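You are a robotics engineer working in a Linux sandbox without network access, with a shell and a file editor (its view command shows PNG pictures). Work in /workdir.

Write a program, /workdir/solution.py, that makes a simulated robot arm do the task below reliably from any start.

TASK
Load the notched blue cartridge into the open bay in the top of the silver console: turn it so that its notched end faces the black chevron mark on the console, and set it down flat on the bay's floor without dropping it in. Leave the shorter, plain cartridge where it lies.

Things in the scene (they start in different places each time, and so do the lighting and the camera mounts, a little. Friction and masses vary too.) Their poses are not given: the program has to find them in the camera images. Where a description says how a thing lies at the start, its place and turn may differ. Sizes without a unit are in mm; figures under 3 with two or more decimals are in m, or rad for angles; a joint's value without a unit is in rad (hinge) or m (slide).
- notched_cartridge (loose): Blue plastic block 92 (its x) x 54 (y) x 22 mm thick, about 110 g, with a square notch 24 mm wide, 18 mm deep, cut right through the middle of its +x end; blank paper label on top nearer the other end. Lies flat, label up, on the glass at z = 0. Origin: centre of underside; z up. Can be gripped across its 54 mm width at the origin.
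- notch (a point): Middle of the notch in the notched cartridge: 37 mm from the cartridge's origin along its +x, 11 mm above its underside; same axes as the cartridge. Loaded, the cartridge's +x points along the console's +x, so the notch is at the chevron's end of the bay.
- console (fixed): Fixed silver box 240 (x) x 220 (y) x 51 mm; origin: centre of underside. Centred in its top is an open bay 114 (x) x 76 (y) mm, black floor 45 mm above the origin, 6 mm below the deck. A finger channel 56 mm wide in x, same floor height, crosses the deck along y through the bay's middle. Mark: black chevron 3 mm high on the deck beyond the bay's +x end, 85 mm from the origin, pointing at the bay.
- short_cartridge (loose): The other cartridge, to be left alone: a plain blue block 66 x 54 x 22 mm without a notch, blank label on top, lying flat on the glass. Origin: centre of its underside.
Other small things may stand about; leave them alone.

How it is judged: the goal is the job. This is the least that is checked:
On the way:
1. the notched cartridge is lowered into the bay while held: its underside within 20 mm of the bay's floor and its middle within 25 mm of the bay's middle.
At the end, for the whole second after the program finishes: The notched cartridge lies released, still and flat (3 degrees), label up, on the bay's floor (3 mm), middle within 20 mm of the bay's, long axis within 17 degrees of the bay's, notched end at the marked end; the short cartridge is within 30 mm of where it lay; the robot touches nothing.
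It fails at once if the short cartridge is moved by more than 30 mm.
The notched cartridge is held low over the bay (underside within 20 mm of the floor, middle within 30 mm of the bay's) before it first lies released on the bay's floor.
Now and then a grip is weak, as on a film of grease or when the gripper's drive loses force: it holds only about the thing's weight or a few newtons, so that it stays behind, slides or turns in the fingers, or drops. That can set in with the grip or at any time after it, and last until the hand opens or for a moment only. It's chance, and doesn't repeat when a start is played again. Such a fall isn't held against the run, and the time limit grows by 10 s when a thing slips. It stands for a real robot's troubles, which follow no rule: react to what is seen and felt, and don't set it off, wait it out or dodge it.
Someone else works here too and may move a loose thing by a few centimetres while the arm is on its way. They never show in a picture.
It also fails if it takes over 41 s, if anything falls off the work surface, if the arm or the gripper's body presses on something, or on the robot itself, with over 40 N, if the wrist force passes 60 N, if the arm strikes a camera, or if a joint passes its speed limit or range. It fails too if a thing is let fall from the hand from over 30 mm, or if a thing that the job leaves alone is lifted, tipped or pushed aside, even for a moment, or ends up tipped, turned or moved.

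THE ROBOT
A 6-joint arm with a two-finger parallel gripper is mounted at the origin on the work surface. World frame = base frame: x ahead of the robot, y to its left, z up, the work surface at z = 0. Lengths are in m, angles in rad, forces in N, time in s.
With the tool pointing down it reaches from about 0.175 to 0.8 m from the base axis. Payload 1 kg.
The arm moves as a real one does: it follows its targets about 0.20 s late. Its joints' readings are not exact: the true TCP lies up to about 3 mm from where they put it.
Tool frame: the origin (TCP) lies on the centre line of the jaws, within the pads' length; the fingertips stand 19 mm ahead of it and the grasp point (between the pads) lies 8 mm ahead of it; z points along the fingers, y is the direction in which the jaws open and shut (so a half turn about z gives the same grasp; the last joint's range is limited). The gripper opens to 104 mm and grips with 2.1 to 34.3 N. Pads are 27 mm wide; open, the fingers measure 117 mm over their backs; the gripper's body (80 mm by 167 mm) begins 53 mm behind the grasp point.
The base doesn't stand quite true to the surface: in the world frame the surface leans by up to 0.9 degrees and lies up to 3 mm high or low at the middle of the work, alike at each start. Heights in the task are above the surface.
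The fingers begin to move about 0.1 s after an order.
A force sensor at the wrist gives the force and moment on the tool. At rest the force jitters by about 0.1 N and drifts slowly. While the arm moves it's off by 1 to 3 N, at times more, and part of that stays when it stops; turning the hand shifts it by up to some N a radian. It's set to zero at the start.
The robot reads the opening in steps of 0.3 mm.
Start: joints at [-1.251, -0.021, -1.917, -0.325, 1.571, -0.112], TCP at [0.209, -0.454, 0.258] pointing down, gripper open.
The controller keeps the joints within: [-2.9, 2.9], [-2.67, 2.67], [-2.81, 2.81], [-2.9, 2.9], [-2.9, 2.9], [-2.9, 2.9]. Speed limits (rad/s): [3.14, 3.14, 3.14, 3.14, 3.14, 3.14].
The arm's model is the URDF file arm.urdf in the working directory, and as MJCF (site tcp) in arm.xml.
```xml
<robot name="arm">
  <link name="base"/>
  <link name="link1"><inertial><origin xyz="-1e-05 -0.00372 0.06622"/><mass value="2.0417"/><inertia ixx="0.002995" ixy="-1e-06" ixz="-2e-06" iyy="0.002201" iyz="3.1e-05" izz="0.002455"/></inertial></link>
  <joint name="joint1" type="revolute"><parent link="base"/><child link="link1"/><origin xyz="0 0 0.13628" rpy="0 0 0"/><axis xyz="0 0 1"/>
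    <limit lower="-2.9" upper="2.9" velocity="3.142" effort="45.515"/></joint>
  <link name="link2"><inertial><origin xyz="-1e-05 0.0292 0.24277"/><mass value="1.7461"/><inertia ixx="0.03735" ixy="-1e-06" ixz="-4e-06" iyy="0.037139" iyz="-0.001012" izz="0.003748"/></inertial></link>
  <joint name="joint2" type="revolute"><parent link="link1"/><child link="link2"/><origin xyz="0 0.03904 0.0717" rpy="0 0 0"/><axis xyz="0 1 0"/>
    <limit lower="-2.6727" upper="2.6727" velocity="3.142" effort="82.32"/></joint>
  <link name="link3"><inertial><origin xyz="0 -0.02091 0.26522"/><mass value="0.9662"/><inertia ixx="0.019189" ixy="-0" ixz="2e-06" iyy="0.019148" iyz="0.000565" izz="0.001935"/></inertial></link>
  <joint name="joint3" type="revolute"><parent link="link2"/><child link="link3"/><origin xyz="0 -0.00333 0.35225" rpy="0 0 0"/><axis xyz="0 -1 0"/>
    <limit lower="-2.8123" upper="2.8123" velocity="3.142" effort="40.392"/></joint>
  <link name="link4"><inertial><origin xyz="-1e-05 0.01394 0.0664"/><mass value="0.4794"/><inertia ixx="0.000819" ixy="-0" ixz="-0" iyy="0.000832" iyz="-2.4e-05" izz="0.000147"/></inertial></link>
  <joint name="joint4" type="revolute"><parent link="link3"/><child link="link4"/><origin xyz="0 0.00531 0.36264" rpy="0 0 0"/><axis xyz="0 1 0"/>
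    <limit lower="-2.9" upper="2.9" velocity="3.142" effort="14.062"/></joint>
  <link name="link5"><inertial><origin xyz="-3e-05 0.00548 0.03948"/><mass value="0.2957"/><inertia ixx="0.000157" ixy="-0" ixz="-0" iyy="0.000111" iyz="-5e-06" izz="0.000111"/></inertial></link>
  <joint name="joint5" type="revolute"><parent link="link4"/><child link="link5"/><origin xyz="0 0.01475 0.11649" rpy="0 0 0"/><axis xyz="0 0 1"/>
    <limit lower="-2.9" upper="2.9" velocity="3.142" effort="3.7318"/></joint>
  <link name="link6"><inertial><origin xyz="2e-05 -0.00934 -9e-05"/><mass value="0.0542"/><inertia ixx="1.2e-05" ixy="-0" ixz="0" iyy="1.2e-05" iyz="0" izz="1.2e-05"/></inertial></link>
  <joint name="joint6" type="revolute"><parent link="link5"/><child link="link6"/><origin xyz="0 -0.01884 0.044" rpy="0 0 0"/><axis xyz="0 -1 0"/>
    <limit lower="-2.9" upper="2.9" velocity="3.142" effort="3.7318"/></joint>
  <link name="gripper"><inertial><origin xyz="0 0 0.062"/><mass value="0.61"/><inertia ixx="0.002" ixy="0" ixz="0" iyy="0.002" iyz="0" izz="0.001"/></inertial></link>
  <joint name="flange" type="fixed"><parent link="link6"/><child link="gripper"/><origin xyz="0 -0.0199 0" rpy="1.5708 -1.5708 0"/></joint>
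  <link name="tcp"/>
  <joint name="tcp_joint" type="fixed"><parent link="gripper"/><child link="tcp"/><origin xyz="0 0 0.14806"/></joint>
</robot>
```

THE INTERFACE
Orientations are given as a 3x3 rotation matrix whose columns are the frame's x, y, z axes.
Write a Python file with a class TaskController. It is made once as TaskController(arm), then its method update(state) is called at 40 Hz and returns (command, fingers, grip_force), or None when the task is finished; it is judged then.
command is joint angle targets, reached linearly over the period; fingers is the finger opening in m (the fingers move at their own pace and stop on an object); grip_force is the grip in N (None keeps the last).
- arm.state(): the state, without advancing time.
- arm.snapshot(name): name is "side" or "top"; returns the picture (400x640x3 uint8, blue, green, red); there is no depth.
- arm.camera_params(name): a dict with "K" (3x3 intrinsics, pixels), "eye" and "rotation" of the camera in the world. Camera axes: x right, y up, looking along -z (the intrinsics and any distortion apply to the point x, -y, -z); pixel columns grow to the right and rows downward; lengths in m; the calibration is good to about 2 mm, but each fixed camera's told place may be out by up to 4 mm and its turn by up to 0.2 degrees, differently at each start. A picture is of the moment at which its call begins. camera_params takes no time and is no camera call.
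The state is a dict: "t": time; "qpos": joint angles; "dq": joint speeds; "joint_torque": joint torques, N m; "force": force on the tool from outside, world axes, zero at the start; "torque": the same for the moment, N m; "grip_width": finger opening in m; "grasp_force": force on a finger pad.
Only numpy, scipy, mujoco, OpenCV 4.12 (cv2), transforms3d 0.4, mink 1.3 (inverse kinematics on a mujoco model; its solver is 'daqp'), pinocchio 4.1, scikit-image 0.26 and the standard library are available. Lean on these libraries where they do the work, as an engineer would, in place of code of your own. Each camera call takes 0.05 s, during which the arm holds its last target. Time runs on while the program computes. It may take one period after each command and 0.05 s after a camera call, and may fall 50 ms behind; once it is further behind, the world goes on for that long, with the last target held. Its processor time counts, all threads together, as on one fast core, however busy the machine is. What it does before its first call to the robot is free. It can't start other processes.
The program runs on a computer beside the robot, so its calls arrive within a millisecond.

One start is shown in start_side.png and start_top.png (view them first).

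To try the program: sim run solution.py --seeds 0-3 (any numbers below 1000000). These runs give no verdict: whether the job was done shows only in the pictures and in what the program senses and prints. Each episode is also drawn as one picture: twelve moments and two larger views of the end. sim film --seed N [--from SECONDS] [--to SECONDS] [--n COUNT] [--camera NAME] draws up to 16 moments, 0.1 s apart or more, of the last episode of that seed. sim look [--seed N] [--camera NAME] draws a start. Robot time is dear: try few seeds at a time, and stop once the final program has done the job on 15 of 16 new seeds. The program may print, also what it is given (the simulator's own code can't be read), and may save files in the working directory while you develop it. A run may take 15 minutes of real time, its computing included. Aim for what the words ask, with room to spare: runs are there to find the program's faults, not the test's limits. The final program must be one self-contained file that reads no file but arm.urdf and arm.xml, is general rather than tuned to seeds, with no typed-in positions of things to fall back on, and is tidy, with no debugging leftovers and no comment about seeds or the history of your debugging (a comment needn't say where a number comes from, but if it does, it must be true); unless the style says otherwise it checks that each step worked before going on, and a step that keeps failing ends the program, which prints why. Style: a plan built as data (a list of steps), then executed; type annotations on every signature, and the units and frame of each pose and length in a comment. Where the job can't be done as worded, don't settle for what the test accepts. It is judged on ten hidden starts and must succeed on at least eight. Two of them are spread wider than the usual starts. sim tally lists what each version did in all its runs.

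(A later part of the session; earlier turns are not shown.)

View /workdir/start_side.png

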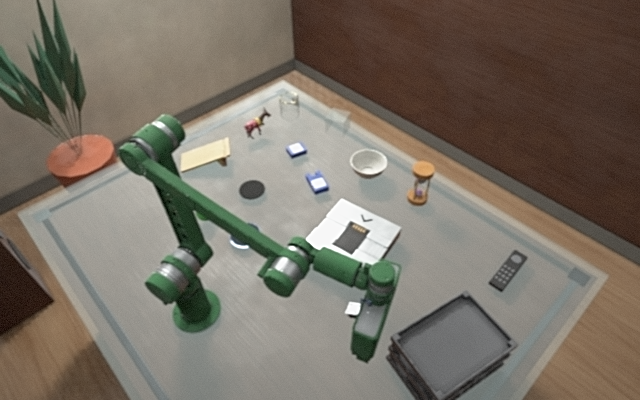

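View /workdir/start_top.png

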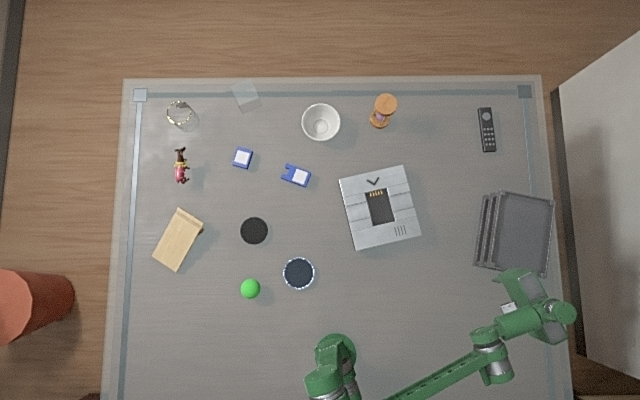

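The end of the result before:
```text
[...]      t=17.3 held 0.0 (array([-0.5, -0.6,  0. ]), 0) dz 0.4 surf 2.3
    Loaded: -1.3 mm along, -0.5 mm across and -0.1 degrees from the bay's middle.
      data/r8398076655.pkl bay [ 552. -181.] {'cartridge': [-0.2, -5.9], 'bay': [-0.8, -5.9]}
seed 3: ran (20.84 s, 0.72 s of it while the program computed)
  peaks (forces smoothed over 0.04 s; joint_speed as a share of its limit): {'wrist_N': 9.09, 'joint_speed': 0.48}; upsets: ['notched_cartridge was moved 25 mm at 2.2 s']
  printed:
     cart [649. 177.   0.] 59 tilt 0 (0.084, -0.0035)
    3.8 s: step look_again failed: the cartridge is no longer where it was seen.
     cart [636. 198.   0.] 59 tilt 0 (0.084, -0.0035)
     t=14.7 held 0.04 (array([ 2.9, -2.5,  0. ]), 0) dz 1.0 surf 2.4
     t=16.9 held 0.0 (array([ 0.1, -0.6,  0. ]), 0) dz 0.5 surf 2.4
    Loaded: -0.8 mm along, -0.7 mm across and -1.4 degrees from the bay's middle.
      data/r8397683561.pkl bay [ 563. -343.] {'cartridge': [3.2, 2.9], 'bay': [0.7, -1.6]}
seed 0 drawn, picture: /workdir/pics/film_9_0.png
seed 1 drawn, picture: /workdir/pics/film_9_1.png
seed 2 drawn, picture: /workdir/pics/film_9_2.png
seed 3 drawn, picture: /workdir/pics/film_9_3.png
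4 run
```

View /workdir/pics/film_9_3.png

```bash
cd /workdir; sim run dev.py --seeds 4-11
```

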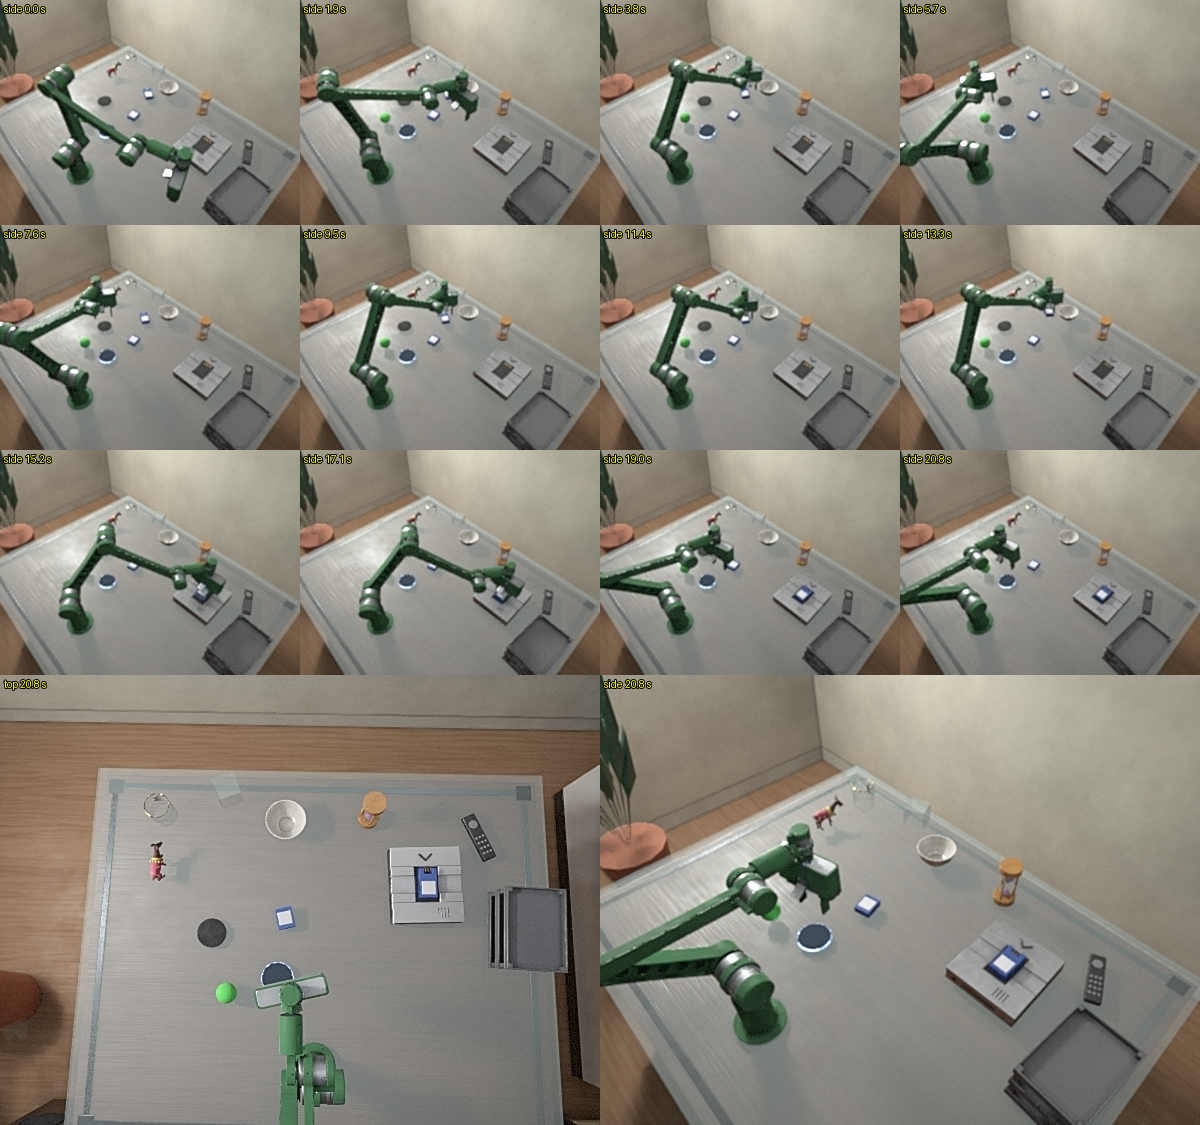

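```text
seed 4: ran (15.04 s, 0.47 s of it while the program computed)
  peaks (forces smoothed over 0.04 s; joint_speed as a share of its limit): {'wrist_N': 11.01, 'joint_speed': 0.52}
  printed:
     cart [615. 192.   0.] 57 tilt 0 (0.084, -0.0035)
     t=9.0 held 0.04 (array([ 0.3, -1.8,  0. ]), 0) dz 1.0 surf 2.6
     t=11.2 held 0.0 (array([ 0.5, -1.2,  0. ]), 0) dz 0.5 surf 2.6
    Loaded: -0.7 mm along, -0.5 mm across and -0.7 degrees from the bay's middle.
      data/r8422021626.pkl bay [ 548. -333.] {'cartridge': [1.3, -2.2], 'bay': [-1.7, -1.6]}
seed 5: ran (13.96 s, 0.56 s of it while the program computed)
  peaks (forces smoothed over 0.04 s; joint_speed as a share of its limit): {'wrist_N': 21.09, 'joint_speed': 0.62}
  printed:
     cart [420. 152.   0.] 41 tilt 0 (0.084, -0.0035)
     t=8.0 held 0.04 None dz 1.1 surf 4.2
     t=10.3 held 0.0 (array([-0.4, -1.1,  0. ]), 0) dz -1.3 surf 4.2
    Loaded: -1.0 mm along, -0.7 mm across and -1.0 degrees from the bay's middle.
      data/r8419568820.pkl bay [ 528. -160.] {'cartridge': [-2.2, -4.6], 'bay': [-4.2, -1.2]}
seed 6: ran (23.37 s, 0.97 s of it while the program computed)
  peaks (forces smoothed over 0.04 s; joint_speed as a share of its limit): {'wrist_N': 15.74, 'joint_speed': 0.64}
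  printed:
     cart [496. 210.   0.] 66 tilt 0 (0.084, -0.0035)
    6.8 s: step carry failed: the cartridge slipped out of the fingers.
     cart [495. 211.   0.] 66 tilt 0 (0.084, -0.0035)
     t=16.8 held 0.04 (array([ 4. , -1.8,  0. ]), 0) dz 1.1 surf 3.6
     t=19.0 held 0.0 (array([-0.4, -0.5,  0. ]), 0) dz -1.3 surf 3.6
    Loaded: -1.2 mm along, -0.7 mm across and -0.4 degrees from the bay's middle.
      data/r8434217265.pkl bay [ 643. -300.] {'cartridge': [-5.2, -4.5], 'bay': [-3.7, -2.9]}
seed 7: ran (23.96 s, 1.01 s of it while the program computed)
  peaks (forces smoothed over 0.04 s; joint_speed as a share of its limit): {'wrist_N': 14.21, 'joint_speed': 0.62}
  printed:
     cart [546. 223.   0.] 79 tilt 0 (0.084, -0.0035)
    6.9 s: step carry failed: the cartridge slipped out of the fingers.
     cart [543. 224.   0.] 78 tilt 0 (0.084, -0.0035)
     t=17.4 held 0.04 (array([ 3.8, -0.9,  0. ]), 0) dz 1.1 surf 3.2
     t=19.7 held 0.0 (array([-0.3, -1.8,  0. ]), 0) dz -0.8 surf 3.2
    Loaded: -1.7 mm along, -1.0 mm across and -0.8 degrees from the bay's middle.
      data/r8434720166.pkl bay [ 635. -311.] {'cartridge': [1.1, -4.8], 'bay': [0.3, -4.4]}
seed 8: ran (19.09 s, 0.82 s of it while the program computed)
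  peaks (forces smoothed over 0.04 s; joint_speed as a share of its limit): {'wrist_N': 17.89, 'joint_speed': 0.56}; upsets: ['notched_cartridge was moved 16 mm at 2.5 s']
  printed:
     cart [474. 131.   0.] 91 tilt 0 (0.084, -0.0035)
    3.3 s: step look_again failed: the cartridge is no longer where it was seen.
     cart [483. 143.   0.] 91 tilt 0 (0.084, -0.0035)
     t=13.4 held 0.04 (array([ 3.5, -1.1,  0. ]), 0) dz 1.3 surf 3.6
     t=15.6 held 0.0 (array([ 0.1, -0.3,  0. ]), 0) dz 0.4 surf 3.6
    Loaded: -1.7 mm along, -1.1 mm across and -1.0 degrees from the bay's middle.
      data/r8439796462.pkl bay [ 422. -112.] {'cartridge': [3.6, 3.6], 'bay': [1.1, 3.1]}
seed 9: ran (19.8 s, 0.7 s of it while the program computed)
  peaks (forces smoothed over 0.04 s; joint_speed as a share of its limit): {'wrist_N': 15.17, 'joint_speed': 0.53}; upsets: ['notched_cartridge was moved 22 mm at 2.4 s']
  printed:
     cart [590.  35.   0.] 85 tilt 0 (0.084, -0.0035)
    3.2 s: step look_again failed: the cartridge is no longer where it was seen.
     cart [571.  24.   0.] 84 tilt 0 (0.084, -0.0035)
     t=13.9 held 0.04 (array([ 0.8, -1.2,  0. ]), 0) dz 1.1 surf 2.8
     t=16.1 held 0.0 (array([ 0.3, -1.4,  0. ]), 0) dz -0.1 surf 2.8
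    Loaded: +0.9 mm along, +1.2 mm across and -1.1 degrees from the bay's middle.
      data/r8442437582.pkl bay [ 554. -238.] {'cartridge': [10.9, -3.7], 'bay': [8.6, -4.7]}
seed 10: ran (14.36 s, 0.48 s of it while the program computed)
  peaks (forces smoothed over 0.04 s; joint_speed as a share of its limit): {'wrist_N': 12.44, 'joint_speed': 0.63}
  printed:
     cart [519. 207.   0.] 87 tilt 0 (0.084, -0.0035)
     t=8.5 held 0.04 (array([ 0.9, -0.5,  0. ]), 0) dz 1.0 surf 3.4
     t=10.6 held 0.0 (array([ 0.6, -0.4,  0. ]), 0) dz -0.3 surf 3.4
    Loaded: -0.8 mm along, -1.0 mm across and -0.5 degrees from the bay's middle.
      data/r8448936034.pkl bay [ 558. -240.] {'cartridge': [1.7, -8.0], 'bay': [0.0, -5.6]}
seed 11: ran (13.47 s, 0.52 s of it while the program computed)
  peaks (forces smoothed over 0.04 s; joint_speed as a share of its limit): {'wrist_N': 24.19, 'joint_speed': 0.61}
  printed:
     cart [416.  38.   0.] 47 tilt 0 (0.084, -0.0035)
     t=7.7 held 0.04 (array([ 1.8, -2.4,  0. ]), 0) dz 1.0 surf 4.1
     t=9.9 held 0.0 None dz 0.2 surf 4.1
    Loaded: -0.4 mm along, -0.5 mm across and -1.4 degrees from the bay's middle.
      data/r8450935899.pkl bay [ 396. -327.] {'cartridge': [-6.9, -4.2], 'bay': [-8.2, -3.4]}
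seed 4 drawn, picture: /workdir/pics/film_17_4.png
seed 5 drawn, picture: /workdir/pics/film_17_5.png
seed 6 drawn, picture: /workdir/pics/film_17_6.png
seed 7 drawn, picture: /workdir/pics/film_17_7.png
seed 8 drawn, picture: /workdir/pics/film_17_8.png
seed 9 drawn, picture: /workdir/pics/film_17_9.png
seed 10 drawn, picture: /workdir/pics/film_17_10.png
seed 11 drawn, picture: /workdir/pics/film_17_11.png
8 run
```

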